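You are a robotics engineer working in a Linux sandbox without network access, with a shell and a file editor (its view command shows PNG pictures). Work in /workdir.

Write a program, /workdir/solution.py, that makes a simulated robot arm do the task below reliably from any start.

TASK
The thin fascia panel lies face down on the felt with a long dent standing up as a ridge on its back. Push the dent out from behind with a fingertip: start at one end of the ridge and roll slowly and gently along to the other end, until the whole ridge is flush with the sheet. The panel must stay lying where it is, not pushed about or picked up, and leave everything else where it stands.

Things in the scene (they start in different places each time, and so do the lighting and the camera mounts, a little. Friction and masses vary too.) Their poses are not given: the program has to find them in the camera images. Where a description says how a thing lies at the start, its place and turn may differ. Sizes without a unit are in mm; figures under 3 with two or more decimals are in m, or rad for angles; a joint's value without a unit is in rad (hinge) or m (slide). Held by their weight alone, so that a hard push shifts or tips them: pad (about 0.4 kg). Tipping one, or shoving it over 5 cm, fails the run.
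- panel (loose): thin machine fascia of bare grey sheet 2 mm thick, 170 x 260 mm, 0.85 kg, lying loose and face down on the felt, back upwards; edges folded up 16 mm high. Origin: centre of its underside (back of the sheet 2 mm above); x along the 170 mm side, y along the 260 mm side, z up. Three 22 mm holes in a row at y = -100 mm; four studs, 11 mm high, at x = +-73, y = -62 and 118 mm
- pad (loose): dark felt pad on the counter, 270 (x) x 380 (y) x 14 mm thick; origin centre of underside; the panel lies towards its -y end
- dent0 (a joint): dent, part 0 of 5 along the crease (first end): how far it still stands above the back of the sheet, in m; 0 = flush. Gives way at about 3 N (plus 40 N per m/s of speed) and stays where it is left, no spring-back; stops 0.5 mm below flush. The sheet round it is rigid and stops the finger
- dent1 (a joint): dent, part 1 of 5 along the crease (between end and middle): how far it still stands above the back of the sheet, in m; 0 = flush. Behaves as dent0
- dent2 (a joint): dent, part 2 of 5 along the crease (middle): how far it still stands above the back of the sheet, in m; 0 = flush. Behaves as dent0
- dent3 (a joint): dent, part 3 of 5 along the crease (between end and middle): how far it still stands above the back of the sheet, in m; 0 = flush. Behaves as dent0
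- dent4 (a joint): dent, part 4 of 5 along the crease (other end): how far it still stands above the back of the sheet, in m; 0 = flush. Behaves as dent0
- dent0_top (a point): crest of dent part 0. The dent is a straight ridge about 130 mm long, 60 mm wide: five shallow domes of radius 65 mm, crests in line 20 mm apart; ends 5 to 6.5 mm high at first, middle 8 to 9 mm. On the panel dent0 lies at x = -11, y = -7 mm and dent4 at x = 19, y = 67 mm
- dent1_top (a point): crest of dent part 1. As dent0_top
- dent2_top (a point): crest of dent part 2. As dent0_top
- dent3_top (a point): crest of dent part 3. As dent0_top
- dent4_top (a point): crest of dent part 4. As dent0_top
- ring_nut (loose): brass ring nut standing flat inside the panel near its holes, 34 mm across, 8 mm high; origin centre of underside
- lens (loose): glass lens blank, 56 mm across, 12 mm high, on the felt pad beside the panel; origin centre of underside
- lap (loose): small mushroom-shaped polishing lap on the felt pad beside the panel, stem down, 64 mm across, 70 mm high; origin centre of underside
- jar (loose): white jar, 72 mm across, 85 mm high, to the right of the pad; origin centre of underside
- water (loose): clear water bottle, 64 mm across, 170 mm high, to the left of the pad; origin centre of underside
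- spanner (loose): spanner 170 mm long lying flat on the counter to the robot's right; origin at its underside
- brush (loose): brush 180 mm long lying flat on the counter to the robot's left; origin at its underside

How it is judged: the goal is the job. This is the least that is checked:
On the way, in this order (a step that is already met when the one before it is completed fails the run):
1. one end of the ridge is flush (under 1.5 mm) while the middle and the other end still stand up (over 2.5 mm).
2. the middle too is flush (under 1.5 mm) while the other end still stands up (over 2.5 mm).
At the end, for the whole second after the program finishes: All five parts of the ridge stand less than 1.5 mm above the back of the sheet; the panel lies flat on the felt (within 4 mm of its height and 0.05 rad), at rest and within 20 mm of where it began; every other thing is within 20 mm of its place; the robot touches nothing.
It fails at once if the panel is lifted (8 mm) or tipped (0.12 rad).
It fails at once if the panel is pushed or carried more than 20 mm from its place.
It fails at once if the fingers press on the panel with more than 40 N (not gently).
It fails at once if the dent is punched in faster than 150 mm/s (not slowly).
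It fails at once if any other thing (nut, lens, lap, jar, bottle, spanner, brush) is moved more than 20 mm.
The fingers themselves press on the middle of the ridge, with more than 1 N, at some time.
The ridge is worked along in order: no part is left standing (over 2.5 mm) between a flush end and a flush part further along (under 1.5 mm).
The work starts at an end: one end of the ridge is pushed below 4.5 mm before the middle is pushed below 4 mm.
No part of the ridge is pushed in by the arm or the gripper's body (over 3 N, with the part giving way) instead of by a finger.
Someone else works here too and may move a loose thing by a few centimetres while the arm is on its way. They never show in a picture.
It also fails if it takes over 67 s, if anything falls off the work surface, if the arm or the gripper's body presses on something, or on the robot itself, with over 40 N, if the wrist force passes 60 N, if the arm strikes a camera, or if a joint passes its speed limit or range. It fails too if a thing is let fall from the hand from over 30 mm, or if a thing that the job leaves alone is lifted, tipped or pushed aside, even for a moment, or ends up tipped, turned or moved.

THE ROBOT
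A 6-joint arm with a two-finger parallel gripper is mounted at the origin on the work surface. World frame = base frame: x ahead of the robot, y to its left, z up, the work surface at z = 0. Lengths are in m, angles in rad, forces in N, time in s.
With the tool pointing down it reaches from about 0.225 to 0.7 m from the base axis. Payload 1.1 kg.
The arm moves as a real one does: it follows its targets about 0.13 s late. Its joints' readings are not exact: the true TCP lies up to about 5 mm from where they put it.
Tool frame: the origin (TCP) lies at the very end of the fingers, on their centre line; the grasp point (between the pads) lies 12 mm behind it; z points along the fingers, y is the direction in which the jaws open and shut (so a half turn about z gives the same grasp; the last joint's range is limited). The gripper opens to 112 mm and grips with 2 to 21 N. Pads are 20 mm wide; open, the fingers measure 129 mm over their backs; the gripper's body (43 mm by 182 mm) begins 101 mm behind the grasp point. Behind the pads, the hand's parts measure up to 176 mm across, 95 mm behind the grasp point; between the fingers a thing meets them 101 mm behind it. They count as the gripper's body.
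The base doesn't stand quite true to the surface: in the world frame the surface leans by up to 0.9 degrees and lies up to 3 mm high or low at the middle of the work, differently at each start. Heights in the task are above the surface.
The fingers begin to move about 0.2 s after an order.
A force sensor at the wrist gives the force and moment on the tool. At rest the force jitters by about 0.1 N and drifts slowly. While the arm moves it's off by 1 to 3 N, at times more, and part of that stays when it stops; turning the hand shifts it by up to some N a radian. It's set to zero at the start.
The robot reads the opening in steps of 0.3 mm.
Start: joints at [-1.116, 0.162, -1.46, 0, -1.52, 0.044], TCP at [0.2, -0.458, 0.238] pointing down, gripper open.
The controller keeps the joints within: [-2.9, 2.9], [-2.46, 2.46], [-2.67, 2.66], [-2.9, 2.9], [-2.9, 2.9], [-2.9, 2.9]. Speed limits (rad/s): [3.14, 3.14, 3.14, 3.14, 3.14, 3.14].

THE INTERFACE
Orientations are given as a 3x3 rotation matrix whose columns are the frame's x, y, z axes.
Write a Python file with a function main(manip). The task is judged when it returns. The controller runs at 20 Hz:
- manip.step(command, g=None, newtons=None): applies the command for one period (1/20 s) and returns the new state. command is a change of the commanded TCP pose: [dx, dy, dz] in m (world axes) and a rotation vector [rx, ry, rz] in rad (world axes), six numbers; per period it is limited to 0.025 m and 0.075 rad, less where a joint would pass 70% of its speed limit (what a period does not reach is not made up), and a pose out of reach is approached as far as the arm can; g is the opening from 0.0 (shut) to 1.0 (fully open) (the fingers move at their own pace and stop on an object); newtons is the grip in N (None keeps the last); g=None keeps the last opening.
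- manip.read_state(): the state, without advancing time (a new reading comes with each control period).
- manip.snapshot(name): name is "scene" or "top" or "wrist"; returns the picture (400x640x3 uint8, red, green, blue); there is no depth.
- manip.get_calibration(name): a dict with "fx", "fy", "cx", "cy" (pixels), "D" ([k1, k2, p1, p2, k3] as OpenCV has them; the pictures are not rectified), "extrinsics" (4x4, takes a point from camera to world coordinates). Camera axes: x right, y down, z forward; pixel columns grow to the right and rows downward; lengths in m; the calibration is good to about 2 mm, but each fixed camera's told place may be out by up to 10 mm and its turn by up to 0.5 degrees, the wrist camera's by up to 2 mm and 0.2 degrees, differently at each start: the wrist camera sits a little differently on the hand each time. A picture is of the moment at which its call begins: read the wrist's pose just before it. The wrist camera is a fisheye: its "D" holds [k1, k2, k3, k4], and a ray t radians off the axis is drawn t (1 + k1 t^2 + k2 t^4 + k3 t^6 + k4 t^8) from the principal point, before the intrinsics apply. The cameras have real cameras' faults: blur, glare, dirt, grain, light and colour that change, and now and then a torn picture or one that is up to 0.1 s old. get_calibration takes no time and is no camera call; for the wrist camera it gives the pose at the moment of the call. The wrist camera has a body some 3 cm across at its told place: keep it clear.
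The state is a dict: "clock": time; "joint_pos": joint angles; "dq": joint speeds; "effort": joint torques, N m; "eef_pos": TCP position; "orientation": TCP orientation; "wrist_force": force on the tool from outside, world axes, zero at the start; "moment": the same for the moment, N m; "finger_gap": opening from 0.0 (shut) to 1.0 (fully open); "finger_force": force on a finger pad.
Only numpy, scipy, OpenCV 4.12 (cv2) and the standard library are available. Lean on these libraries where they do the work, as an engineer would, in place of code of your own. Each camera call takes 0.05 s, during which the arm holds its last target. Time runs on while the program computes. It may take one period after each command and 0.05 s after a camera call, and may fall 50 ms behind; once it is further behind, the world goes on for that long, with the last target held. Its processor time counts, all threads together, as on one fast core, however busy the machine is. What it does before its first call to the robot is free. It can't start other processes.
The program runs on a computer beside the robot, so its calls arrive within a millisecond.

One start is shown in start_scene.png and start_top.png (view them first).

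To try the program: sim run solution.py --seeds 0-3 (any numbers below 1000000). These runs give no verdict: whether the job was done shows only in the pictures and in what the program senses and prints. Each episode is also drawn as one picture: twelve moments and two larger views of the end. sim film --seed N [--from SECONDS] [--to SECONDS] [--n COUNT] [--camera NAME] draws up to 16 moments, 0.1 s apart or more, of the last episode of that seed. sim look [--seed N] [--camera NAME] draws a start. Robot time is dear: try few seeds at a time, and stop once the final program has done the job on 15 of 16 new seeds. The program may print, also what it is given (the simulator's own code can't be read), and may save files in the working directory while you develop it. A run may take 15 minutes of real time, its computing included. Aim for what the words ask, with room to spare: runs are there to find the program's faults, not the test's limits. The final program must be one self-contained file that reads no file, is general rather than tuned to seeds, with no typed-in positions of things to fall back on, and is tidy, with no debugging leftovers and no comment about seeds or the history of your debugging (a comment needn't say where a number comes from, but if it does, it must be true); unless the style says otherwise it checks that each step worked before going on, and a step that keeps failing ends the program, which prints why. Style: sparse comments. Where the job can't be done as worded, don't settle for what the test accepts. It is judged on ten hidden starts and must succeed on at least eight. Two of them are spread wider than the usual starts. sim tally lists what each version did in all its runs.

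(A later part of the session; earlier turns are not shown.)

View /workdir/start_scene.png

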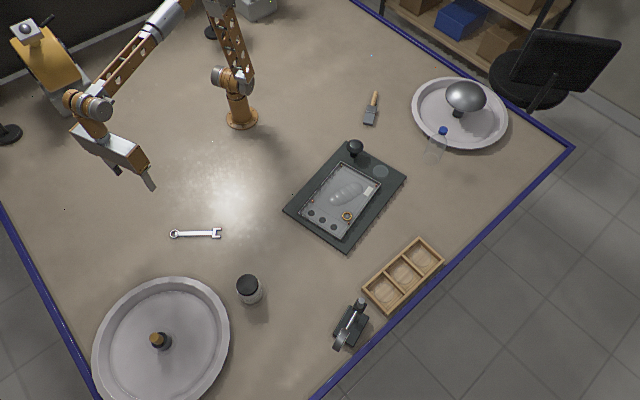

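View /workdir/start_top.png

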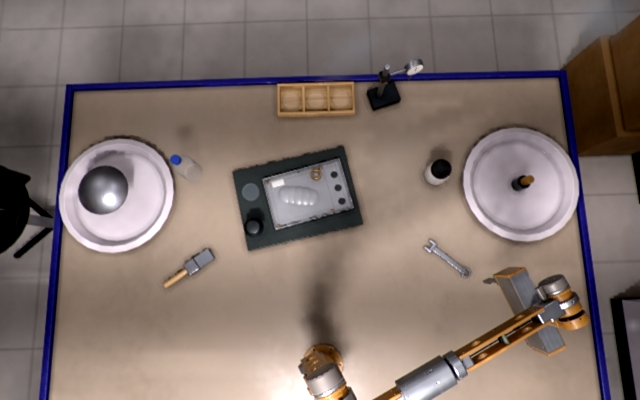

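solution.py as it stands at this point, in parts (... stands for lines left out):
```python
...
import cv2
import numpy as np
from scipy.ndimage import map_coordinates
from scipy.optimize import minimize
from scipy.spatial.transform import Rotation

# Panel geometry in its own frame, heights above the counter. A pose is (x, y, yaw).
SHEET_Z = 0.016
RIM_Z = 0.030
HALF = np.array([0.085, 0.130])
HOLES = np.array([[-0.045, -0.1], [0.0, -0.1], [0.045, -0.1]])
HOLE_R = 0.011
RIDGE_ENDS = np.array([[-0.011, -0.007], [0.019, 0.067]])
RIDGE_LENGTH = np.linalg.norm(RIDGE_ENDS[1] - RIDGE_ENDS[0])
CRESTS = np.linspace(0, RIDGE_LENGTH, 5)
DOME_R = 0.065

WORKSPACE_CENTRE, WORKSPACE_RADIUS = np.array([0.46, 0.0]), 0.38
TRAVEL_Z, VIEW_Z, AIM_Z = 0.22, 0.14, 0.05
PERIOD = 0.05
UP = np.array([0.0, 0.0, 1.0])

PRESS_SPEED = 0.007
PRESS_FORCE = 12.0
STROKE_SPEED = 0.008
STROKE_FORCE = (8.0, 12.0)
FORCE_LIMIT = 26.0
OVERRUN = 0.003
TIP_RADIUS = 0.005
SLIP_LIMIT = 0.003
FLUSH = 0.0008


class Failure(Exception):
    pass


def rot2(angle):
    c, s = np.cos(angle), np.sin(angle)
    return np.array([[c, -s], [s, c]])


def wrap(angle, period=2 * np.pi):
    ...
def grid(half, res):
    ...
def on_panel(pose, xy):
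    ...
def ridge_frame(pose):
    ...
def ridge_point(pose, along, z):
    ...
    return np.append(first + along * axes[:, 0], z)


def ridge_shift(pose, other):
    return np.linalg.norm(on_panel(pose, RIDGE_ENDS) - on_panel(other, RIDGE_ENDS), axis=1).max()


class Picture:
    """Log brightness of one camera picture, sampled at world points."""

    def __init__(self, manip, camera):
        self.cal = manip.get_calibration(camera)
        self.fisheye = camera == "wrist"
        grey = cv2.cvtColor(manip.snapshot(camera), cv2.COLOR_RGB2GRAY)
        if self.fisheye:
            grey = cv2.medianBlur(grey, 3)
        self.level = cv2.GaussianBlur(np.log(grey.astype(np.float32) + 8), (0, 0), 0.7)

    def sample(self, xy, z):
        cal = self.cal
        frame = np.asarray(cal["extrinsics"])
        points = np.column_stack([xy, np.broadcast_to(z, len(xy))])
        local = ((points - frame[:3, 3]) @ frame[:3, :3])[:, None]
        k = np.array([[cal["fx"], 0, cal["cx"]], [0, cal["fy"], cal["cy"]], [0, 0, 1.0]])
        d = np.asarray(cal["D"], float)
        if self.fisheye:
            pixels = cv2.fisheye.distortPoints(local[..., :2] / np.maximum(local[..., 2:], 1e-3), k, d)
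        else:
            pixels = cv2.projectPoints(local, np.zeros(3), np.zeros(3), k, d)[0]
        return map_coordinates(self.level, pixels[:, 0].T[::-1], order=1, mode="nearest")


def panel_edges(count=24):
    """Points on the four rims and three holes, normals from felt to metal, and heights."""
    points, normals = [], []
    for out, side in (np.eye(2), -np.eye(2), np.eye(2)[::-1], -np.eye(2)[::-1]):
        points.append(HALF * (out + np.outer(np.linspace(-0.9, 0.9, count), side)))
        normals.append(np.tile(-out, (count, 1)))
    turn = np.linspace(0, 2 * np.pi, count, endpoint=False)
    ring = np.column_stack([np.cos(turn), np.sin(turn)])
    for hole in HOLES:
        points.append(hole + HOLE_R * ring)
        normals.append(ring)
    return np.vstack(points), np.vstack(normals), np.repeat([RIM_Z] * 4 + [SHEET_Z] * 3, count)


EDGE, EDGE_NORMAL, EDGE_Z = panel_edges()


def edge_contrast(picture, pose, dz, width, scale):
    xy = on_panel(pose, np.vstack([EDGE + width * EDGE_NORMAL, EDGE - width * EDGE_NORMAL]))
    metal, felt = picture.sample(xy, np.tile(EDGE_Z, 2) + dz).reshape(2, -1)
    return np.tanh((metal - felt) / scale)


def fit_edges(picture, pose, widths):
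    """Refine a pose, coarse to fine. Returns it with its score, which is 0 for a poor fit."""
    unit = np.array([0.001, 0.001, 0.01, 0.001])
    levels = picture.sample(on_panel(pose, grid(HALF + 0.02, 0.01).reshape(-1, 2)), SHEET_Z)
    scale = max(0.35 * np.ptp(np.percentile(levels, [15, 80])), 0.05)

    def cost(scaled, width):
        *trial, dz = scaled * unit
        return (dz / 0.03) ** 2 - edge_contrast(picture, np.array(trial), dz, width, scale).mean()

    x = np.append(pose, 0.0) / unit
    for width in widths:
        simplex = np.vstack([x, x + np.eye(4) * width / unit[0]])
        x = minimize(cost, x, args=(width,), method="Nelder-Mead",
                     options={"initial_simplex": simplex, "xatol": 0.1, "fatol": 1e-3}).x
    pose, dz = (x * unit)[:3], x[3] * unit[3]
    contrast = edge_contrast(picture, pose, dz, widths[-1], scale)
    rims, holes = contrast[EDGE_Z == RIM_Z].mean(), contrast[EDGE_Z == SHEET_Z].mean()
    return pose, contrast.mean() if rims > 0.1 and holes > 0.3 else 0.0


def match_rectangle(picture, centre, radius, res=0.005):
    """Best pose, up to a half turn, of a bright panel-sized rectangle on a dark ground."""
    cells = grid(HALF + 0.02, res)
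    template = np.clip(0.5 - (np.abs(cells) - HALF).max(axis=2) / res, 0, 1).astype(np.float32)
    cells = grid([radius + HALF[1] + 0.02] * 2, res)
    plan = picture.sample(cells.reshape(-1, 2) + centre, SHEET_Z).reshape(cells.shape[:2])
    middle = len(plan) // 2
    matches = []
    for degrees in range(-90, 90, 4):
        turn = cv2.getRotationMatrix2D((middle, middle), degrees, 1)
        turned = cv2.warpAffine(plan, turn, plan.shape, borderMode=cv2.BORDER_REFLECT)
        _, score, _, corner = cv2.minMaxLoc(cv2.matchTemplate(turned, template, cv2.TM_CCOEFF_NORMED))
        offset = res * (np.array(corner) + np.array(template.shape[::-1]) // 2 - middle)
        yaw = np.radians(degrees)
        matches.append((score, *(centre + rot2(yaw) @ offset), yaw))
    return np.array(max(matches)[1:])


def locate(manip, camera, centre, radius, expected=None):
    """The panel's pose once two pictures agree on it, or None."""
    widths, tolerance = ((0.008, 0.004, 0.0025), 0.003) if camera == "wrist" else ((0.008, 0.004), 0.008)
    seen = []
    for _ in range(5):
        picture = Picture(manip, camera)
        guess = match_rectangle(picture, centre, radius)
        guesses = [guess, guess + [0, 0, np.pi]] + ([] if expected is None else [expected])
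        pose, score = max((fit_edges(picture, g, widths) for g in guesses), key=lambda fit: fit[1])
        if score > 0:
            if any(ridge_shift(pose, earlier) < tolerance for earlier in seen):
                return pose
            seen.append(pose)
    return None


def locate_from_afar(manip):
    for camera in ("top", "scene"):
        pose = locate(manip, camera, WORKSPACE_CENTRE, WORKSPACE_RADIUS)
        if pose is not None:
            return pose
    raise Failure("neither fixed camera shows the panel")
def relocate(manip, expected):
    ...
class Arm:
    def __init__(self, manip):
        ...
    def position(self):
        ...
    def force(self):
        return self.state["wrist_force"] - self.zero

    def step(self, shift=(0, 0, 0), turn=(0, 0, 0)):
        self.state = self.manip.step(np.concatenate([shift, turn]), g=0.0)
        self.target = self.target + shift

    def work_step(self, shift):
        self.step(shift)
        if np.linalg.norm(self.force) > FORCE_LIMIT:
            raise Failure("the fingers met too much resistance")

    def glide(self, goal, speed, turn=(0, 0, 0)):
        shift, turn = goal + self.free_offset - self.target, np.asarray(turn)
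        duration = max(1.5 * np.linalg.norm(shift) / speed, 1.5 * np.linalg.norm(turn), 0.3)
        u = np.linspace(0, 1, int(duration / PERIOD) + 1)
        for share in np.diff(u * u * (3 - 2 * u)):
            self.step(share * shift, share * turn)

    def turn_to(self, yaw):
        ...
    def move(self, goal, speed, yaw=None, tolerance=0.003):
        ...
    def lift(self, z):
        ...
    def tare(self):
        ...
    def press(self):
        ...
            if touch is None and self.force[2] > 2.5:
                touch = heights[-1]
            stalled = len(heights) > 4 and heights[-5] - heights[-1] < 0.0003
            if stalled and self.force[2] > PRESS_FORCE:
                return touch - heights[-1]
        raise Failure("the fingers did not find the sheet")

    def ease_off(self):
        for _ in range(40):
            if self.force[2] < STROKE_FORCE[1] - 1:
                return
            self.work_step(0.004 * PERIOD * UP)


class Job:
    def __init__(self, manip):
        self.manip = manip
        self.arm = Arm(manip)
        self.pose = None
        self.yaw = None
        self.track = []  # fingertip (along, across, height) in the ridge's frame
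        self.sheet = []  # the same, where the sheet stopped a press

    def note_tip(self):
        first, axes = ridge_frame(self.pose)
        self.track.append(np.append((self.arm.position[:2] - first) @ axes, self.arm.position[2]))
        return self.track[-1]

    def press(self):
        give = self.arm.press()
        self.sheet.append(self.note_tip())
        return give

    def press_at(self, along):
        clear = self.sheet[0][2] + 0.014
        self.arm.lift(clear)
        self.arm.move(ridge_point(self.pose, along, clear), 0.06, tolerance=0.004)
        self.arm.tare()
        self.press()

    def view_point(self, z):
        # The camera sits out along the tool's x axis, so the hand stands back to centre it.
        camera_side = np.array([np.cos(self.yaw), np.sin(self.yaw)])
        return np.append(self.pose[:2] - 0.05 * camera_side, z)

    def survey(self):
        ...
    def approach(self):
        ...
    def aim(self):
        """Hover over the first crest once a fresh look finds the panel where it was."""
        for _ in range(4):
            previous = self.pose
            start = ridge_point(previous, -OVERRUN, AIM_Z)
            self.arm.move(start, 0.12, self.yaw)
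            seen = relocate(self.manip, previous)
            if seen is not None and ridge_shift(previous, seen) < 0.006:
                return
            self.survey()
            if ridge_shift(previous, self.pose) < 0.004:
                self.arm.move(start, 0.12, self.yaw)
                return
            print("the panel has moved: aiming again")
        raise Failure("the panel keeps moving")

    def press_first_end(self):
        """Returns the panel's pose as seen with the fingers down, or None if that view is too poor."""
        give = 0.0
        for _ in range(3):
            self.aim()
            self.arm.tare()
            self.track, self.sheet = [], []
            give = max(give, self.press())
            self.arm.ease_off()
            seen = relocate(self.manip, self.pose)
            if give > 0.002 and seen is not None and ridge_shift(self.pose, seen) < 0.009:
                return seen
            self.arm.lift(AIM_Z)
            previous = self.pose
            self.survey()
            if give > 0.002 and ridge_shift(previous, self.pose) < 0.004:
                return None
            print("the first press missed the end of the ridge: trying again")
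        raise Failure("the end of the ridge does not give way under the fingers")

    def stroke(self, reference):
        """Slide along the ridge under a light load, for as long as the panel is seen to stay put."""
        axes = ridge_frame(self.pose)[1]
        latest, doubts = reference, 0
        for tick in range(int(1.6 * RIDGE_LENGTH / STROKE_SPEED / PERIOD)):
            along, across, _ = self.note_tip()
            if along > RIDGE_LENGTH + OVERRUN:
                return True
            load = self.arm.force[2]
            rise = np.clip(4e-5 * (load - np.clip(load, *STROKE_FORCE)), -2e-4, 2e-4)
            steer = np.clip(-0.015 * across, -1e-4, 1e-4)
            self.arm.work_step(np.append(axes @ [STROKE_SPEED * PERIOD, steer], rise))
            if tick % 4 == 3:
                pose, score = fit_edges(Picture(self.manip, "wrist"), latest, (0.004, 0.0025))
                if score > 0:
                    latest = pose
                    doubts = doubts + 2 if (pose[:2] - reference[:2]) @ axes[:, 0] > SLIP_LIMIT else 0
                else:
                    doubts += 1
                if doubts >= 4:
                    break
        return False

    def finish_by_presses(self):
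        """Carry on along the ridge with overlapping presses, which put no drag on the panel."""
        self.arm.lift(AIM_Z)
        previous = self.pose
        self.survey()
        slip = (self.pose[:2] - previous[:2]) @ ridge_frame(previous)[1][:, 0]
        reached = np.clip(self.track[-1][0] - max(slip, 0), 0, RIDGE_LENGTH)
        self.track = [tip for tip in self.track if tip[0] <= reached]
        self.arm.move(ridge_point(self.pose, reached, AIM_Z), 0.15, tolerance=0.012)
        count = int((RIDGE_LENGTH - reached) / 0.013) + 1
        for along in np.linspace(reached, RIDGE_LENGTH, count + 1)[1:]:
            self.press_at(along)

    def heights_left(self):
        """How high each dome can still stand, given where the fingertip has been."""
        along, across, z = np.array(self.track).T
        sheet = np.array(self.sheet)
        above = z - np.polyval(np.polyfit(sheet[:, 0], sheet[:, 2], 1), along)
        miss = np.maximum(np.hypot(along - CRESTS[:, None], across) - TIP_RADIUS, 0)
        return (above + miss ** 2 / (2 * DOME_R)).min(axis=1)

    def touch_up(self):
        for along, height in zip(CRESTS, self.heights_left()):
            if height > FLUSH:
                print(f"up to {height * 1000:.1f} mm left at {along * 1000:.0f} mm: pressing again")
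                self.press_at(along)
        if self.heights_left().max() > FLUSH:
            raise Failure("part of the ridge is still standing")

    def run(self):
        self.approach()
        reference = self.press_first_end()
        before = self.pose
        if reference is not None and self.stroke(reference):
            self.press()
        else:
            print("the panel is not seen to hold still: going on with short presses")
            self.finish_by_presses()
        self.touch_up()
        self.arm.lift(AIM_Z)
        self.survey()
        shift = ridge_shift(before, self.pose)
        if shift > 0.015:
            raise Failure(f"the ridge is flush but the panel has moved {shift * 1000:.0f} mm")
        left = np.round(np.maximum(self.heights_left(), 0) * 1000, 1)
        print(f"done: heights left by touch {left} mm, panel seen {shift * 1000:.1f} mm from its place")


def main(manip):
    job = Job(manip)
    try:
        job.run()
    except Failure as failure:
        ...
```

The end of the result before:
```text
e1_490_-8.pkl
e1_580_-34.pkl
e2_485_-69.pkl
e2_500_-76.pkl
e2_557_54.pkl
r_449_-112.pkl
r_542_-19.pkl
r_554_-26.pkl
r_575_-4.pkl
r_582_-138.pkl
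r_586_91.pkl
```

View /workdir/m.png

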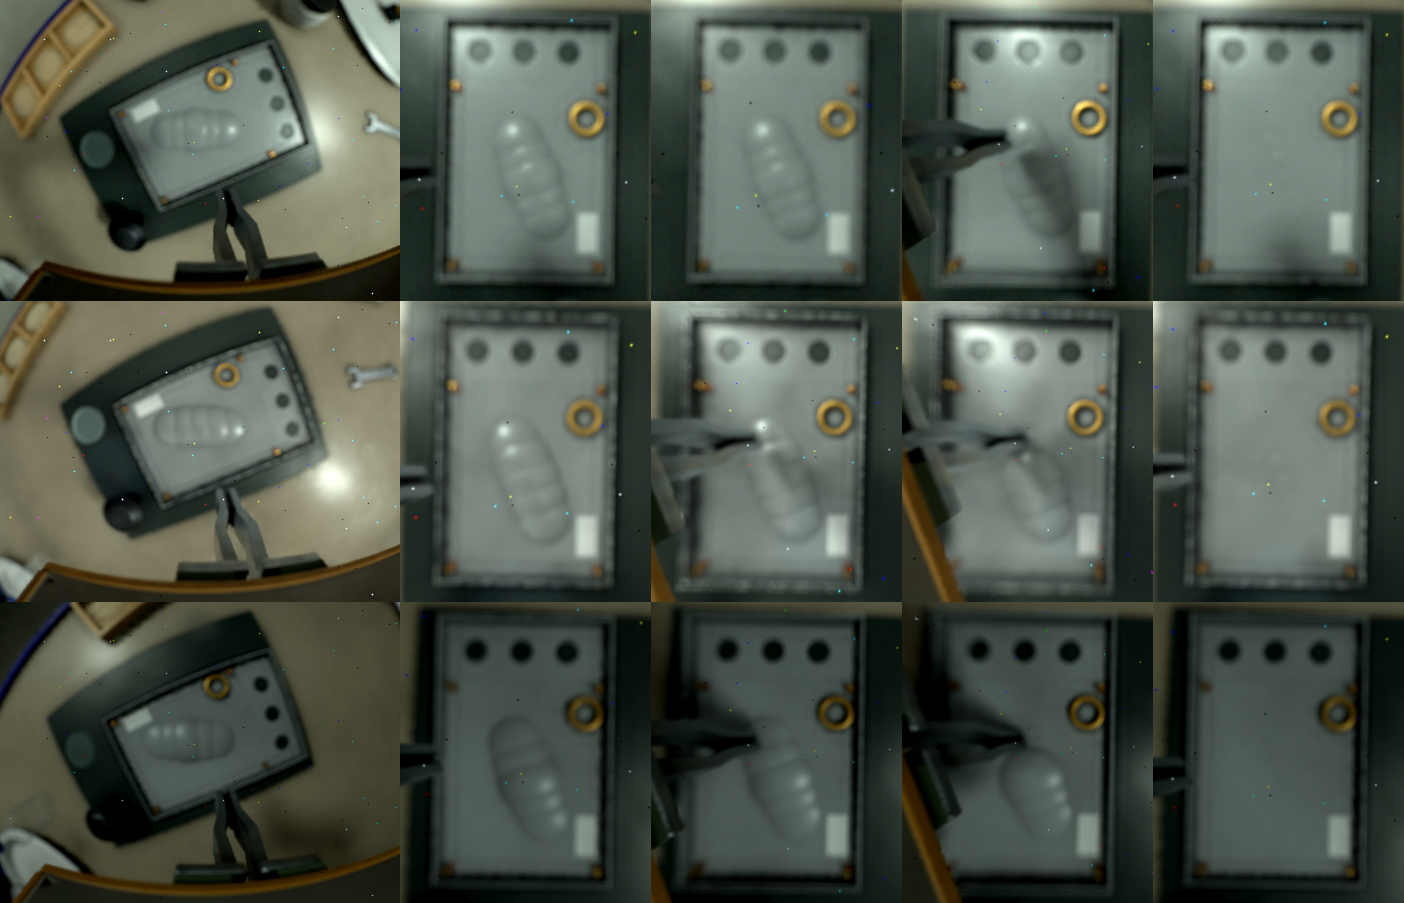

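```bash
cd /workdir; mv data/r_* old/; cp solution.py v1.py; python3 - <<'E'
s=open('solution.py').read()
def rep(a,b):
    global s
    assert s.count(a)==1,a
    s=s.replace(a,b)
rep("HOLE_R = 0.011\n","HOLE_R = 0.011\nSTUDS = np.array([[-0.073, -0.062], [0.073, -0.062], [-0.073, 0.118], [0.073, 0.118]])\nSTUD_Z = 0.023\n")
rep(s[s.index("class Picture"):s.index("def match_rectangle")],'''class Picture:
    """Brightness and redness of one camera picture, on a log scale."""

    def __init__(self, manip, camera):
        self.cal = manip.get_calibration(camera)
        self.fisheye = camera == "wrist"
        rgb = manip.snapshot(camera)
        if self.fisheye:
            rgb = cv2.medianBlur(rgb, 3)
        level = cv2.GaussianBlur(np.log(rgb.astype(np.float32) + 8), (0, 0), 0.7)
        self.brightness = cv2.cvtColor(level, cv2.COLOR_RGB2GRAY)
        self.redness = level[..., 0] - level[..., 2]

    def sample(self, channel, xy, z):
        cal = self.cal
        frame = np.asarray(cal["extrinsics"])
        points = np.column_stack([xy, np.broadcast_to(z, len(xy))])
        local = ((points - frame[:3, 3]) @ frame[:3, :3])[:, None]
        k = np.array([[cal["fx"], 0, cal["cx"]], [0, cal["fy"], cal["cy"]], [0, 0, 1.0]])
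        d = np.asarray(cal["D"], float)
        if self.fisheye:
            pixels = cv2.fisheye.distortPoints(local[..., :2] / np.maximum(local[..., 2:], 1e-3), k, d)
        else:
            pixels = cv2.projectPoints(local, np.zeros(3), np.zeros(3), k, d)[0]
        return map_coordinates(channel, pixels[:, 0].T[::-1], order=1, mode="nearest")


def circles(centres, radius, count=16):
    turn = np.linspace(0, 2 * np.pi, count, endpoint=False)
    return (centres[:, None] + radius * np.column_stack([np.cos(turn), np.sin(turn)])).reshape(-1, 2)


def rectangle(half, count=16):
    t = np.linspace(-0.9, 0.9, count)
    sides = (np.eye(2), -np.eye(2), np.eye(2)[::-1], -np.eye(2)[::-1])
    return np.vstack([half * out + HALF * np.outer(t, side) for out, side in sides])


def landmarks(width):
    """Rims, holes and studs: each as points that should outshine their partners, and a height."""
    return [(np.vstack([rectangle(HALF - width), rectangle(HALF + width)]), RIM_Z),
            (np.vstack([circles(HOLES, HOLE_R + width), circles(HOLES, HOLE_R - width)]), SHEET_Z),
            (np.vstack([circles(STUDS, width / 2), circles(STUDS, 0.007 + width)]), STUD_Z)]


def fit_panel(picture, pose, widths):
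    """Refine a pose, coarse to fine. Returns it with its score, which is 0 for a poor fit."""
    area = on_panel(pose, grid(HALF + 0.02, 0.01).reshape(-1, 2))
    spread = np.ptp(np.percentile(picture.sample(picture.brightness, area, SHEET_Z), [15, 80]))
    channels = [(picture.brightness, max(0.3 * spread, 0.05))] * 2 + [(picture.redness, 0.25)]
    unit = np.array([0.001, 0.001, 0.01, 0.001])

    def contrasts(x, marks):
        trial, dz = (x * unit)[:3], x[3] * unit[3]
        result = []
        for (points, z), (channel, scale) in zip(marks, channels):
            high, low = picture.sample(channel, on_panel(trial, points), z + dz).reshape(2, -1)
            result.append(np.tanh((high - low) / scale).mean())
        return np.array(result)

    def cost(x, marks):
        return (x[3] * unit[3] / 0.03) ** 2 - contrasts(x, marks).mean()

    x = np.append(pose, 0.0) / unit
    for width in widths:
        marks = landmarks(width)
        simplex = np.vstack([x, x + np.eye(4) * width / unit[0]])
        x = minimize(cost, x, args=(marks,), method="Nelder-Mead",
                     options={"initial_simplex": simplex, "xatol": 0.1, "fatol": 1e-3}).x
    scores = contrasts(x, marks)
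    fit_panel.last = scores
    return (x * unit)[:3], scores.mean() if scores.mean() > MIN_SCORE else 0.0


''')
rep("picture.sample(cells.reshape","picture.sample(picture.brightness, cells.reshape")
rep("FLUSH = 0.0008\n","FLUSH = 0.0008\nMIN_SCORE = 0.0\n")
s=s.replace("fit_edges","fit_panel")
open('solution.py','w').write(s)
E
cat > ev.py <<'E'
import solution as S, pickle, glob, numpy as np
from multiprocessing import Pool
import cv2; cv2.setNumThreads(1)
np.set_printoptions(precision=2,suppress=True,linewidth=200)
class M:
    def __init__(s,c,i): s.c,s.i=c,i
    def get_calibration(s,n): return s.c
    def snapshot(s,n): return s.i
def do(f):
    rng=np.random.default_rng(0);out=f+'\n'
    Sh,L=pickle.load(open(f,'rb'));P=[s[3] for s in Sh[1:] if s[3] is not None][0]
    for n,cal,im,_ in Sh[:5]+Sh[-1:]:
        p=S.Picture(M(cal,im),n);W=(.008,.004,.0025) if n=='wrist' else (.008,.004)
        g=S.match_rectangle(p,*((P[:2]+[.03,-.03],.09) if n=='wrist' else (S.WORKSPACE_CENTRE,.38)))
        q,sc=S.fit_panel(p,P,W);c=S.fit_panel.last
        e=[];bad=0
        for gg in [g,g+[0,0,np.pi]]+[P+rng.normal(size=3)*[.005,.005,.03] for _ in range(4)]+[P+np.r_[S.rot2(rng.uniform(0,7))@[.04,0],0] for _ in range(4)]:
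            r,s=S.fit_panel(p,gg,W);d=S.ridge_shift(r,q)*1000;e.append(d)
            if d>6:bad=max(bad,s)
        out+=f"{n:6}z{cal['extrinsics'][2,3]:.2f} {c} sc {sc:.2f} worstfalse {bad:.2f} dP {S.ridge_shift(q,P)*1000:.1f} global {min(e[:2]):.1f} pert {np.round(e[2:6],1)}\n"
    return out
print(''.join(Pool(4).map(do,sorted(glob.glob('old/r_*')))))
E
python3 ev.py
```

```text
old/r_449_-112.pkl
top   z1.27 [0.97 0.96 0.63] sc 0.85 worstfalse 0.40 dP 14.1 global 0.1 pert [0.1 0.  0.1 0.1]
wrist z0.32 [0.65 0.79 0.96] sc 0.80 worstfalse 0.33 dP 0.7 global 0.0 pert [0.  0.  0.1 0. ]
wrist z0.22 [0.57 0.74 0.94] sc 0.75 worstfalse 0.28 dP 1.5 global 0.0 pert [0.  0.  0.2 0. ]
wrist z0.19 [0.39 0.7  0.88] sc 0.66 worstfalse 0.30 dP 0.9 global 0.0 pert [0.  0.1 0.1 0. ]
wrist z0.31 [0.64 0.79 0.96] sc 0.79 worstfalse 0.20 dP 1.1 global 0.1 pert [0. 0. 0. 0.]
wrist z0.31 [0.64 0.78 0.96] sc 0.79 worstfalse 0.24 dP 0.8 global 0.1 pert [0.1 0.1 0.1 0.1]
old/r_467_-219.pkl
top   z1.30 [0.82 0.99 0.35] sc 0.72 worstfalse 0.38 dP 11.7 global 0.0 pert [0.  0.  0.1 0.1]
wrist z0.32 [0.79 0.89 0.93] sc 0.87 worstfalse 0.37 dP 0.4 global 0.1 pert [0.1 0.  0.1 0. ]
wrist z0.22 [0.68 0.91 0.95] sc 0.85 worstfalse 0.39 dP 0.8 global 0.1 pert [0.2 0.  0.1 0. ]
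wrist z0.19 [0.56 0.92 0.81] sc 0.76 worstfalse 0.25 dP 1.9 global 0.0 pert [0.1 0.1 0.2 0. ]
wrist z0.31 [0.76 0.9  0.94] sc 0.87 worstfalse 0.37 dP 0.7 global 0.0 pert [0.  0.  0.  0.1]
wrist z0.31 [0.76 0.9  0.94] sc 0.87 worstfalse 0.26 dP 0.7 global 0.0 pert [0.  0.  0.1 0. ]
old/r_470_-36.pkl
top   z1.28 [0.78 0.97 0.61] sc 0.79 worstfalse 0.29 dP 11.0 global 0.4 pert [ 0.3  0.3 34.2  0.7]
wrist z0.32 [0.84 0.83 0.92] sc 0.86 worstfalse 0.35 dP 0.4 global 0.0 pert [0.1 0.  0.  0. ]
wrist z0.22 [0.83 0.89 0.91] sc 0.88 worstfalse 0.37 dP 0.7 global 0.0 pert [0.1 0.1 0.1 0.1]
wrist z0.19 [0.61 0.91 0.84] sc 0.79 worstfalse 0.26 dP 0.4 global 0.0 pert [0.1 0.1 0.  0.1]
wrist z0.31 [0.86 0.84 0.9 ] sc 0.87 worstfalse 0.34 dP 0.5 global 0.1 pert [0.  0.  0.1 0. ]
wrist z0.31 [0.86 0.84 0.9 ] sc 0.87 worstfalse 0.31 dP 0.5 global 0.1 pert [0. 0. 0. 0.]
old/r_476_-37.pkl
top   z1.28 [0.78 0.97 0.59] sc 0.78 worstfalse 0.28 dP 11.2 global 0.5 pert [ 0.1  0.2 34.   0.9]
wrist z0.32 [0.86 0.84 0.9 ] sc 0.87 worstfalse 0.35 dP 0.3 global 0.0 pert [0.  0.1 0.1 0. ]
wrist z0.22 [0.83 0.89 0.9 ] sc 0.87 worstfalse 0.37 dP 0.6 global 0.0 pert [0.1 0.  0.1 0. ]
wrist z0.19 [0.62 0.9  0.85] sc 0.79 worstfalse 0.25 dP 0.3 global 0.4 pert [0.3 0.5 0.5 0.5]
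wrist z0.31 [0.85 0.82 0.89] sc 0.85 worstfalse 0.37 dP 5.7 global 0.0 pert [0.  0.1 0.  0. ]
wrist z0.31 [0.86 0.81 0.9 ] sc 0.85 worstfalse 0.30 dP 5.7 global 0.0 pert [0. 0. 0. 0.]
old/r_542_-19.pkl
top   z1.28 [0.77 0.93 0.62] sc 0.77 worstfalse 0.38 dP 4.4 global 0.1 pert [0.1 0.2 0.1 0.2]
wrist z0.32 [0.59 0.81 0.98] sc 0.79 worstfalse 0.32 dP 0.2 global 0.1 pert [0.1 0.2 0.1 0.1]
wrist z0.22 [0.56 0.84 0.96] sc 0.79 worstfalse 0.34 dP 1.0 global 0.0 pert [0.  0.2 0.1 0.1]
wrist z0.19 [0.39 0.85 0.87] sc 0.70 worstfalse 0.30 dP 1.5 global 0.0 pert [0.1 0.1 0.1 0.1]
wrist z0.31 [0.75 0.84 0.97] sc 0.86 worstfalse 0.28 dP 5.9 global 0.0 pert [0.  0.  0.  0.1]
wrist z0.31 [0.76 0.82 0.99] sc 0.85 worstfalse 0.28 dP 5.9 global 0.1 pert [0.  0.  0.1 0.1]
old/r_554_-26.pkl
top   z1.28 [0.95 0.97 0.67] sc 0.86 worstfalse 0.45 dP 8.6 global 0.0 pert [0.  0.1 0.  0.1]
wrist z0.32 [0.76 0.89 0.95] sc 0.87 worstfalse 0.31 dP 0.3 global 0.0 pert [0.  0.  0.1 0.1]
wrist z0.22 [0.59 0.89 0.96] sc 0.81 worstfalse 0.35 dP 0.3 global 0.1 pert [0.  0.  0.1 0.1]
wrist z0.18 [0.36 0.86 0.79] sc 0.67 worstfalse 0.27 dP 1.0 global 0.1 pert [0.  0.1 0.1 0.1]
wrist z0.31 [0.75 0.85 0.96] sc 0.85 worstfalse 0.33 dP 5.9 global 0.1 pert [0.1 0.1 0.1 0.1]
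wrist z0.31 [0.79 0.89 0.95] sc 0.88 worstfalse 0.30 dP 6.1 global 0.1 pert [0.  0.  0.  0.1]
old/r_575_-4.pkl
top   z1.29 [0.94 0.96 0.47] sc 0.79 worstfalse 0.40 dP 8.8 global 0.1 pert [0.  0.1 0.1 0.1]
wrist z0.32 [0.57 0.81 0.76] sc 0.72 worstfalse 0.27 dP 0.5 global 0.1 pert [0. 0. 0. 0.]
wrist z0.22 [0.46 0.7  0.69] sc 0.62 worstfalse 0.25 dP 1.0 global 0.0 pert [0.  0.1 0.  0.1]
wrist z0.19 [0.26 0.71 0.7 ] sc 0.56 worstfalse 0.33 dP 1.3 global 0.1 pert [0.  0.  0.  0.1]
wrist z0.31 [0.52 0.82 0.76] sc 0.70 worstfalse 0.29 dP 0.6 global 0.0 pert [0.  0.1 0.1 0. ]
wrist z0.31 [0.52 0.82 0.76] sc 0.70 worstfalse 0.24 dP 0.6 global 0.0 pert [0.  0.1 0.1 0. ]
old/r_575_-77.pkl
top   z1.30 [0.69 0.98 0.52] sc 0.73 worstfalse 0.31 dP 9.6 global 0.1 pert [0.1 0.  0.  0.1]
wrist z0.32 [0.57 0.88 0.89] sc 0.78 worstfalse 0.34 dP 11.7 global 0.1 pert [0.1 0.  0.1 0. ]
wrist z0.22 [0.54 0.87 0.93] sc 0.78 worstfalse 0.36 dP 12.0 global 91.2 pert [0.1 0.  0.  0. ]
wrist z0.19 [0.35 0.88 0.79] sc 0.67 worstfalse 0.50 dP 12.5 global 78.7 pert [ 0.  11.   0.1  0.1]
wrist z0.31 [0.55 0.89 0.88] sc 0.77 worstfalse 0.34 dP 11.9 global 0.0 pert [0.1 0.  0.  0.1]
wrist z0.31 [0.55 0.89 0.88] sc 0.77 worstfalse 0.19 dP 11.9 global 0.0 pert [0.  0.  0.  0.1]
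old/r_582_-138.pkl
top   z1.28 [0.94 0.97 0.52] sc 0.81 worstfalse 0.39 dP 5.1 global 0.0 pert [0.1 0.  0.  0. ]
wrist z0.32 [0.5  0.7  0.95] sc 0.72 worstfalse 0.26 dP 0.4 global 0.1 pert [0.  0.1 0.  0. ]
wrist z0.39 [0.5  0.71 0.93] sc 0.71 worstfalse 0.32 dP 0.5 global 0.0 pert [0.  0.  0.  0.1]
wrist z0.22 [0.44 0.62 0.97] sc 0.68 worstfalse 0.29 dP 0.8 global 0.1 pert [0.  0.1 0.1 0. ]
wrist z0.18 [0.27 0.5  0.87] sc 0.55 worstfalse 0.33 dP 1.6 global 0.1 pert [0.1 0.1 0.1 0. ]
wrist z0.31 [0.51 0.69 0.95] sc 0.72 worstfalse 0.20 dP 0.4 global 0.1 pert [0.1 0.1 0.1 0.1]
old/r_585_-177.pkl
top   z1.28 [0.95 0.98 0.65] sc 0.86 worstfalse 0.44 dP 7.7 global 0.1 pert [0.  0.  0.1 0.1]
wrist z0.32 [0.56 0.91 0.93] sc 0.80 worstfalse 0.31 dP 0.7 global 0.1 pert [0.1 0.1 0.1 0.1]
wrist z0.22 [0.38 0.95 0.94] sc 0.76 worstfalse 0.31 dP 1.2 global 0.1 pert [0.  0.  0.1 0. ]
wrist z0.18 [0.28 0.91 0.85] sc 0.68 worstfalse 0.30 dP 1.6 global 0.0 pert [0.1 0.1 0.  0. ]
wrist z0.22 [0.36 0.94 0.95] sc 0.75 worstfalse 0.35 dP 1.3 global 0.0 pert [0.  0.  0.  0.1]
wrist z0.31 [0.52 0.93 0.94] sc 0.80 worstfalse 0.29 dP 0.5 global 0.1 pert [0.1 0.1 0.  0. ]
old/r_586_91.pkl
top   z1.26 [0.63 0.98 0.16] sc 0.59 worstfalse 0.40 dP 9.9 global 0.3 pert [0.1 0.1 0.2 0.2]
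wrist z0.32 [0.66 0.88 0.98] sc 0.84 worstfalse 0.43 dP 0.4 global 0.1 pert [0.  0.1 0.  0.1]
wrist z0.22 [0.53 0.89 1.  ] sc 0.80 worstfalse 0.35 dP 0.6 global 0.1 pert [0.  0.1 0.1 0.1]
wrist z0.19 [0.39 0.85 0.84] sc 0.69 worstfalse 0.28 dP 2.1 global 0.0 pert [0.1 0.1 0.1 0.1]
wrist z0.31 [0.58 0.87 0.98] sc 0.81 worstfalse 0.42 dP 0.4 global 0.0 pert [0.  0.1 0.  0.1]
wrist z0.31 [0.58 0.87 0.98] sc 0.81 worstfalse 0.22 dP 0.4 global 0.0 pert [0.  0.1 0.  0. ]
old/r_594_-214.pkl
top   z1.28 [0.88 0.93 0.57] sc 0.79 worstfalse 0.42 dP 11.2 global 0.1 pert [0.  0.1 0.1 0.2]
wrist z0.32 [0.73 0.87 0.8 ] sc 0.80 worstfalse 0.35 dP 0.2 global 0.0 pert [0. 0. 0. 0.]
wrist z0.22 [0.61 0.78 0.78] sc 0.72 worstfalse 0.23 dP 0.3 global 0.1 pert [0.1 0.  0.1 0.1]
wrist z0.18 [0.29 0.67 0.76] sc 0.57 worstfalse 0.23 dP 1.1 global 0.0 pert [0.  0.1 0.1 0.1]
wrist z0.31 [0.78 0.86 0.82] sc 0.82 worstfalse 0.36 dP 5.9 global 0.1 pert [0.1 0.1 0.1 0.1]
wrist z0.31 [0.78 0.84 0.8 ] sc 0.81 worstfalse 0.28 dP 6.0 global 0.1 pert [0.1 0.  0.  0. ]
```

```bash
cd /workdir; sed -i '/fit_panel.last/d; s/^MIN_SCORE = 0.0/MIN_SCORE = 0.48/' solution.py; cat solution.py > p4.py; cat >> p4.py <<'E'
def main(m):
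    j=Job(m); j.approach(); a=j.arm
    p=np.append(on_panel(j.pose,[-.035,.07]),.035)
    a.move(p+[0,0,.02],.15,j.yaw)
    x=np.append(rot2(j.yaw)[:,0],0); y=np.cross(UP,x)
    for n,t in (("0",0*x),("+x",.26*x),("-x",-.26*x),("+y",.26*y),("-y",-.26*y)):
        a.glide(p,.05,t); a.move(p,.05); a.tare(); a.press(); print(n,np.round(a.position*1000,2),np.round(a.state["orientation"][:,2],3))
        a.lift(.035); a.glide(p,.05,-t)
E
sim run p4.py --seeds 202
```

```text
seed 202: ran (35.57 s, 0.57 s of it while the program computed)
  peaks (forces smoothed over 0.04 s; joint_speed as a share of its limit): {'wrist_N': 15.04, 'joint_speed': 0.39}
  printed:
    0 [508.3   43.62  11.5 ] [-0. -0. -1.]
    +x [508.43  43.81  13.32] [ 0.085  0.244 -0.966]
    -x [508.13  43.44  13.3 ] [-0.086 -0.245 -0.966]
    +y [508.15  44.06  13.62] [-0.244  0.085 -0.966]
    -y [508.79  42.9   13.35] [ 0.243 -0.085 -0.966]
seed 202 drawn, picture: /workdir/pics/film_23_202.png
1 run
```

```bash
cd /workdir; python3 - <<'E'
s=open('solution.py').read()
def rep(a,b):
    global s
    assert s.count(a)==1,a
    s=s.replace(a,b)
rep(s[:s.index("import cv2")],'''"""Push the ridge out of the fascia panel by rolling the closed fingertips along it, heel to toe.

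A tip slid flat into the ridge can drag the loose panel. So the toe is raised, the heel
moves up on sheet that is already flat, and the toe rolls down on the next piece of ridge.
"""
''')
rep(s[s.index("PRESS_SPEED ="):s.index("class Failure")],'''PRESS_SPEED = 0.007
PRESS_FORCE = 12.0
ROLL_FORCE = (5.0, 8.0)
FORCE_LIMIT = 28.0
ROLL_ANGLE = 0.3
STRIDE = 0.010
STRIDE_SPEED = 0.014
TIP_HALF = 0.007
SLIP_LIMIT = 0.004
FLUSH = 0.0008
MIN_SCORE = 0.48


''')
rep('''    def work_step(self, shift):
        self.step(shift)
''','''    def work_step(self, shift, turn=(0, 0, 0)):
        self.step(shift, turn)
''')
rep('''        u = np.linspace(0, 1, int(duration / PERIOD) + 1)
        for share in np.diff(u * u * (3 - 2 * u)):
''','''        for share in np.diff(ease(duration)):
''')
rep("def grid(",'''def ease(duration):
    u = np.linspace(0, 1, int(duration / PERIOD) + 1)
    return u * u * (3 - 2 * u)


def grid(''')
rep(s[s.index("    def ease_off"):s.index("    def view_point")],'''    def ease_off(self):
        for _ in range(30):
            if self.force[2] < ROLL_FORCE[1] + 2.5:
                return
            self.work_step(0.01 * PERIOD * UP)


class Job:
    def __init__(self, manip):
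        self.manip = manip
        self.arm = Arm(manip)
        self.pose = None
        self.yaw = None
        self.presses = []  # where the sheet stopped the tip

    def tip(self):
        """The fingertip's place along and across the ridge, and its height."""
        first, axes = ridge_frame(self.pose)
        return np.append((self.arm.position[:2] - first) @ axes, self.arm.position[2])

    def press(self):
        give = self.arm.press()
        self.presses.append(self.tip())
        return give

    def press_at(self, along):
        clear = self.presses[0][2] + 0.014
        self.arm.lift(clear)
        self.arm.move(ridge_point(self.pose, along, clear), 0.06, tolerance=0.004)
        self.arm.tare()
        self.press()

''')
rep("ridge_point(previous, -OVERRUN, AIM_Z)","ridge_point(previous, 0.0, AIM_Z)")
rep(s[s.index("    def press_first_end"):s.index("def main")],'''    def press_first_end(self):
        give = 0.0
        for _ in range(3):
            self.aim()
            self.arm.tare()
            self.presses = []
            give = max(give, self.press())
            seen = relocate(self.manip, self.pose)
            if give > 0.002 and (seen is None or ridge_shift(self.pose, seen) < 0.009):
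                return
            print("the first press missed the end of the ridge: trying again")
            self.arm.lift(AIM_Z)
            self.survey()
        raise Failure("the end of the ridge does not give way under the fingers")

    def contact_step(self, along, up, pitch):
        """One period of motion on the sheet, holding a light load and the line of the ridge."""
        axes = ridge_frame(self.pose)[1]
        load = self.arm.force[2]
        rise = np.clip(5e-5 * (load - np.clip(load, *ROLL_FORCE)), -3e-4, 3e-4)
        steer = np.clip(-0.01 * self.tip()[1], -1e-4, 1e-4)
        self.arm.work_step(np.append(axes @ [along, steer], up + rise), np.append(-pitch * axes[:, 1], 0))

    def rock(self, start, end, duration):
        """Pitch the hand about the heel of the tip; a positive angle raises the toe."""
        angles = start + (end - start) * ease(duration)
        for change in np.diff([TIP_HALF * np.cos(angles), TIP_HALF * np.sin(angles), angles]).T:
            self.contact_step(*change)

    def roll_to(self, along):
        self.arm.ease_off()
        self.rock(0.0, ROLL_ANGLE, 0.9)
        for _ in range(int(0.035 / STRIDE_SPEED / PERIOD)):
            if self.tip()[0] > along - 0.002:
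                break
            self.contact_step(STRIDE_SPEED * PERIOD, 0.0, 0.0)
        else:
            raise Failure("the fingertip does not move along the sheet")
        self.rock(ROLL_ANGLE, 0.0, 1.1)
        self.press()

    def panel_is_sliding(self):
        for _ in range(2):
            pose, score = fit_panel(Picture(self.manip, "wrist"), self.pose, WRIST_WIDTHS)
            if score == 0 or np.linalg.norm(pose[:2] - self.pose[:2]) < SLIP_LIMIT:
                return False
        self.pose = pose
        return True

    def work_along(self):
        sliding = False
        for along in np.linspace(0, RIDGE_LENGTH, round(RIDGE_LENGTH / STRIDE) + 1)[1:]:
            if sliding:
                self.press_at(along)
                continue
            self.roll_to(along)
            sliding = self.panel_is_sliding()
            if sliding:
                print("the panel has begun to slide: lifting the tip between presses from here on")

    def heights_left(self):
        """How high each dome can still stand, given where the tip has been pressed."""
        along, across, z = np.array(self.presses).T
        above = z - np.polyval(np.polyfit(along, z, 1), along)
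        miss = np.maximum(np.hypot(along - CRESTS[:, None], across) - TIP_HALF / 2, 0)
        return (above + miss ** 2 / (2 * DOME_R)).min(axis=1)

    def touch_up(self):
        for along, height in zip(CRESTS, self.heights_left()):
            if height > FLUSH:
                print(f"up to {height * 1000:.1f} mm left at {along * 1000:.0f} mm: pressing again")
                self.press_at(along)
        if self.heights_left().max() > FLUSH:
            raise Failure("part of the ridge is still standing")

    def run(self):
        self.approach()
        self.press_first_end()
        before = self.pose
        self.work_along()
        self.touch_up()
        self.arm.lift(AIM_Z)
        self.survey()
        shift = ridge_shift(before, self.pose)
        if shift > 0.015:
            raise Failure(f"the ridge is flush but the panel has moved {shift * 1000:.0f} mm")
        left = np.round(np.maximum(self.heights_left(), 0) * 1000, 1)
        print(f"done: heights left by touch {left} mm, panel seen {shift * 1000:.1f} mm from its place")


''')
rep('((0.008, 0.004, 0.0025), 0.003) if camera == "wrist" else ((0.008, 0.004), 0.008)','(WRIST_WIDTHS, 0.003) if camera == "wrist" else (FAR_WIDTHS, 0.008)')
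rep("MIN_SCORE = 0.48\n","\nFAR_WIDTHS = (0.008, 0.004)\nWRIST_WIDTHS = (0.008, 0.004, 0.0025)\nMIN_SCORE = 0.48\n")
open('solution.py','w').write(s)
w=open('wrap.txt').read()
w=w.replace("_fit=fit_edges; ","")
w=w[:w.index("def fit_edges")]+w[w.index("def locate"):w.index("_st=Job")]+'''_st=Job.roll_to
def st(self,al):
    n=len(LOG);_st(self,al);L=np.array(LOG[n:]);o,ax=ridge_frame(self.pose);F=L[:,4:7]-self.arm.zero;d=np.linalg.norm(F[:,:2],axis=1)
    np.set_printoptions(precision=1,suppress=True,linewidth=250)
    print("t %.1f"%L[-1,0],self.tip()*1000,"Fz",F[:,2].min().round(1),F[:,2].max().round(1),"drag",d.max().round(1),"mu need",(d/(8.5+F[:,2])).max().round(2))
    if 1<len(self.presses)<=VERB: print(np.c_[(L[:,1:3]-o)@ax*1000,L[:,3]*1000,F[:,:2]@ax,F[:,2]][::3].T)
VERB=4
Job.roll_to=st
'''+w[w.index("def main"):]
open('wrap.txt','w').write(w)
E
cat solution.py wrap.txt > dev.py; sim run dev.py --seeds 202;  sim run dev.py --seeds 205
```

```text
seed 202: ran (47.17 s, 1.42 s of it while the program computed)
  peaks (forces smoothed over 0.04 s; joint_speed as a share of its limit): {'wrist_N': 14.86, 'joint_speed': 0.27}
  printed:
    top 0.0 0.5 [554.7 -27.2   2.7]
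    wrist 3.7 4.0 [547.4 -24.1   3.3]
    wrist 5.5 5.9 [547.4 -24.2   3.4]
    wrist 12.2 12.6 [547.3 -24.    3.7]
    t 17.0 [12.5 -1.2 11.1] Fz 3.7 13.4 drag 6.6 mu need 0.39
    [[-0.2 -0.2 -0.2 -0.2 -0.2 -0.2 -0.1 -0.1 -0.1 -0.2 -0.2 -0.2 -0.1  0.7  2.   3.6  6.   9.9 11.5 11.5 11.9 12.2 12.5 12.6 12.6 12.5 12.5 12.5 12.5]
     [ 0.  -0.   0.   0.   0.  -0.  -0.1 -0.1 -0.1 -0.2 -0.2 -0.2 -0.2 -0.6 -1.1 -1.4 -1.5 -1.5 -1.5 -1.5 -1.5 -1.4 -1.2 -1.2 -1.1 -1.2 -1.1 -1.2 -1.2]
     [11.1 11.1 11.1 11.1 11.1 11.3 11.7 12.3 12.8 13.2 13.4 13.4 13.4 13.4 13.4 13.4 13.5 13.4 13.4 13.2 12.8 12.4 11.9 11.8 11.9 11.8 11.2 11.2 11.1]
     [-1.4 -1.3 -0.9 -0.5 -1.  -1.1 -0.1 -0.7  0.1  0.4 -1.  -1.1 -3.1 -4.7 -4.2 -5.3 -3.  -3.3 -5.  -5.4 -4.4 -3.4 -4.8 -3.8 -3.5 -3.7 -4.  -4.1 -4.4]
     [ 6.4  6.3  5.   3.2  1.7  1.5  2.2  2.   1.8  3.1  2.1  2.4  2.7  2.1  1.1  0.6  0.3  0.1  0.4 -0.1 -0.1 -0.5 -0.6 -1.  -1.4 -1.  -0.7  0.6  1.6]
     [13.4 13.4 12.2  9.8  6.7  5.9  6.1  6.6  7.   5.2  4.7  4.8  6.6  6.1  6.   6.1  4.4  5.7  5.6  5.4  4.1  3.7  4.4  5.4  4.8  6.1  6.6  9.  11.1]]
    t 20.6 [20.7 -1.3 11.1] Fz 4.7 13.7 drag 5.7 mu need 0.34
    [[12.5 12.5 12.5 12.5 13.2 14.2 14.3 14.3 14.2 14.2 15.2 16.7 18.7 19.6 19.6 19.7 20.2 20.4 20.6 20.7 20.7 20.7 20.7 20.7]
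     [-1.2 -1.2 -1.2 -1.2 -1.2 -1.3 -1.3 -1.3 -1.4 -1.4 -1.6 -1.7 -1.7 -1.7 -1.7 -1.6 -1.5 -1.4 -1.3 -1.3 -1.3 -1.3 -1.3 -1.3]
     [11.1 11.1 11.1 11.1 11.2 11.5 12.  12.6 13.  13.3 13.4 13.4 13.4 13.3 13.  12.7 12.3 11.9 11.5 11.3 11.2 11.2 11.1 11.1]
     [-4.7 -4.8 -4.5 -4.1 -4.4 -4.9 -4.6 -4.3 -3.9 -4.1 -4.  -3.7 -3.9 -4.2 -4.4 -4.  -3.6 -3.9 -4.1 -3.3 -3.3 -3.  -3.3 -3.5]
     [ 3.1  3.1  1.9  0.6  0.1 -0.4 -0.1  0.9  1.7  1.6  0.5  0.3  0.  -0.2  0.4 -0.  -0.4 -0.7 -1.2 -1.3 -1.  -1.1 -0.2  1.1]
     [13.7 13.5 11.1  9.3  7.3  6.7  8.4  7.   7.2  7.6  6.2  6.1  5.7  7.4  8.1  6.3  5.2  5.2  5.   5.   5.7  6.7  9.1 10.9]]
    t 24.5 [30.2 -1.2 11.1] Fz 5.1 13.5 drag 6.0 mu need 0.39
    [[20.7 20.7 20.7 20.7 21.2 21.4 21.5 21.5 21.4 21.4 21.9 22.8 24.7 27.  29.5 29.7 29.8 29.8 29.8 29.9 30.1 30.2 30.2 30.2 30.2 30.2]
     [-1.3 -1.3 -1.3 -1.3 -1.2 -1.2 -1.3 -1.3 -1.3 -1.4 -1.5 -1.6 -1.6 -1.6 -1.6 -1.6 -1.6 -1.6 -1.5 -1.5 -1.3 -1.2 -1.2 -1.2 -1.2 -1.2]
     [11.1 11.1 11.1 11.1 11.2 11.5 12.  12.6 13.  13.3 13.3 13.4 13.4 13.4 13.4 13.3 13.  12.7 12.2 11.7 11.5 11.4 11.2 11.2 11.2 11.1]
     [-4.  -4.  -3.6 -3.3 -3.5 -4.1 -5.2 -4.4 -4.1 -4.6 -6.  -5.  -5.6 -3.3 -5.1 -4.4 -4.2 -3.7 -5.  -5.1 -4.1 -4.3 -3.9 -3.9 -4.3 -4.6]
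     [ 2.5  2.5  1.2 -0.1 -0.4  0.3 -0.   0.6  1.4  1.1  0.7  0.3 -0.5 -0.7 -0.3 -0.3 -0.8 -1.1 -0.2 -0.6 -1.1 -1.6 -1.5 -1.4 -0.1  1.1]
     [13.4 13.4 11.   8.8  7.3  7.9  7.9  8.6  7.5  8.8  8.   7.4  6.2  7.1  6.9  7.3  6.4  7.1  6.2  5.9  5.1  5.6  6.6  8.1 10.2 12.3]]
    t 28.3 [40.7 -0.7 11.1] Fz 5.4 13.3 drag 5.7 mu need 0.35
    t 32.1 [50.9 -0.3 11.2] Fz 5.4 13.7 drag 6.3 mu need 0.37
    t 35.8 [60.8  0.4 11.2] Fz 4.9 13.1 drag 5.5 mu need 0.39
    t 39.6 [71.2  1.  11.2] Fz 5.0 13.6 drag 6.9 mu need 0.4
    t 43.3 [80.7  1.1 11.2] Fz 5.0 13.4 drag 6.6 mu need 0.39
    wrist 45.5 45.9 [547.3 -24.    3.3]
    done: heights left by touch [0. 0. 0. 0. 0.] mm, panel seen 0.2 mm from its place
seed 202 drawn, picture: /workdir/pics/film_24_202.png
1 run
seed 205: ran (46.85 s, 1.6 s of it while the program computed)
  peaks (forces smoothed over 0.04 s; joint_speed as a share of its limit): {'wrist_N': 15.31, 'joint_speed': 0.27}
  printed:
    top 0.0 0.4 [549.8 -21.7 -19. ]
    wrist 3.8 4.2 [547.1 -25.7 -18.8]
    wrist 5.7 6.2 [546.9 -26.4 -18.7]
    wrist 12.2 12.7 [547.2 -26.7 -18.7]
    t 17.0 [ 9.4 -2.6 13.6] Fz 5.4 14.0 drag 7.0 mu need 0.39
    [[-0.1 -0.1 -0.1 -0.1 -0.1 -0.1 -0.  -0.  -0.1 -0.1 -0.1 -0.1 -0.1  0.1  1.3  3.1  5.   7.9  9.3  9.3  9.3  9.4  9.4  9.4  9.4  9.4  9.4  9.4  9.4]
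     [-0.  -0.  -0.  -0.  -0.  -0.  -0.  -0.1 -0.1 -0.1 -0.1 -0.1 -0.1 -0.2 -0.9 -1.6 -2.1 -2.5 -2.6 -2.6 -2.6 -2.5 -2.5 -2.5 -2.6 -2.6 -2.6 -2.6 -2.6]
     [13.5 13.5 13.5 13.5 13.6 13.7 14.1 14.6 15.2 15.5 15.7 15.7 15.6 15.6 15.6 15.7 15.7 15.7 15.7 15.6 15.4 15.  14.5 14.1 13.8 13.7 13.6 13.6 13.6]
     [-3.4 -3.2 -2.5 -1.2 -0.9 -1.8 -1.  -0.8 -2.4 -1.1 -2.1 -2.6 -2.9 -5.7 -5.3 -5.4 -4.9 -3.7 -5.5 -5.2 -5.  -4.7 -4.5 -4.4 -4.2 -3.9 -4.3 -4.8 -5.4]
     [ 5.2  5.2  3.9  2.3  1.3  0.8  1.4  1.6  1.5  1.2  2.5  2.8  3.1  3.5  2.3  1.6  0.9 -0.1  0.8  1.7  0.5  0.3 -0.5  0.3  0.  -0.2  0.5  1.1  1.8]
     [14.  13.8 12.7 10.1  6.5  7.   7.7  6.5  7.2  6.9  7.2  7.5  8.2 10.   8.6  8.2  7.4  5.6  7.4  7.2  7.   6.1  6.2  6.1  5.8  6.1  7.6  9.6 11.4]]
    t 20.7 [24.7  1.6 13.6] Fz 4.2 13.7 drag 6.9 mu need 0.35
    [[ 9.4  9.4  9.4  9.4 10.6 11.8 11.8 11.8 11.8 11.8 13.1 15.  19.2 23.  24.2 24.5 24.6 24.6 24.8 24.8 24.7 24.7 24.7 24.7]
     [-2.6 -2.6 -2.6 -2.6 -2.7 -2.7 -2.6 -2.6 -2.6 -2.6 -2.7 -2.3 -0.5  0.9  1.4  1.5  1.5  1.5  1.6  1.6  1.6  1.6  1.6  1.6]
     [13.5 13.6 13.6 13.6 13.6 13.9 14.4 15.  15.4 15.6 15.7 15.8 15.8 15.8 15.7 15.4 15.  14.5 14.4 14.2 14.  13.6 13.6 13.6]
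     [-6.2 -6.3 -5.7 -4.9 -4.6 -3.8 -3.6 -4.3 -4.1 -5.1 -4.1 -3.6 -2.3 -2.4 -2.3 -3.4 -2.9 -3.  -2.5 -3.5 -2.8 -3.2 -3.7 -4.3]
     [ 2.8  3.   2.   1.2  0.3 -0.5 -0.4 -0.7  0.2  0.2 -0.  -0.9 -1.9 -1.2 -0.7 -1.7 -1.3 -0.8 -0.1 -0.7 -0.8 -0.4  0.4  1.3]
     [13.6 13.4 11.4  9.5  7.1  6.2  6.6  8.1  6.3  7.1  6.   4.8  4.4  4.6  4.3  4.5  4.3  5.1  6.6  6.6  6.   7.3  9.3 11.3]]
    t 24.0 [28.8  1.2 13.6] Fz 5.1 13.7 drag 6.3 mu need 0.38
    [[24.8 24.8 24.7 24.7 24.8 25.3 25.4 25.4 25.4 25.6 27.5 28.6 28.6 28.7 28.7 28.8 28.8 28.8 28.8 28.8 28.8 28.8]
     [ 1.6  1.6  1.6  1.6  1.6  1.6  1.6  1.6  1.6  1.5  1.2  1.2  1.2  1.2  1.2  1.2  1.2  1.2  1.3  1.3  1.3  1.2]
     [13.6 13.6 13.6 13.6 13.7 14.  14.5 15.  15.5 15.7 15.8 15.8 15.7 15.4 15.  14.6 14.2 13.8 13.7 13.6 13.6 13.6]
     [-5.3 -5.3 -4.7 -3.9 -5.6 -5.1 -4.9 -6.2 -5.9 -5.8 -3.7 -3.9 -3.6 -3.8 -3.5 -2.9 -3.9 -2.7 -3.  -3.3 -4.  -4.4]
     [ 2.4  2.4  1.5  0.7  0.8  0.3 -0.6  1.   1.4  0.8  0.2 -0.6  0.4 -0.5 -1.  -1.5 -0.4 -0.6 -0.6  0.   0.9  1.5]
     [13.6 13.6 11.3  9.4  7.   7.5  7.6  8.5  8.8  8.8  5.4  5.8  6.4  6.1  5.5  6.3  5.5  6.   6.2  7.5  9.3 11. ]]
    t 27.9 [40.1  0.9 13.6] Fz 5.1 13.4 drag 6.2 mu need 0.39
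    t 31.6 [49.5  0.7 13.6] Fz 4.5 13.1 drag 6.1 mu need 0.38
    t 35.4 [59.6  0.3 13.7] Fz 5.0 13.0 drag 6.0 mu need 0.37
    t 39.3 [70.1  0.1 13.7] Fz 4.5 13.7 drag 6.6 mu need 0.37
    t 43.1 [79.9 -0.3 13.7] Fz 4.9 13.2 drag 6.3 mu need 0.35
    wrist 45.2 45.5 [547.1 -25.8 -18.8]
    done: heights left by touch [0. 0. 0. 0. 0.] mm, panel seen 0.2 mm from its place
seed 205 drawn, picture: /workdir/pics/film_25_205.png
1 run
```

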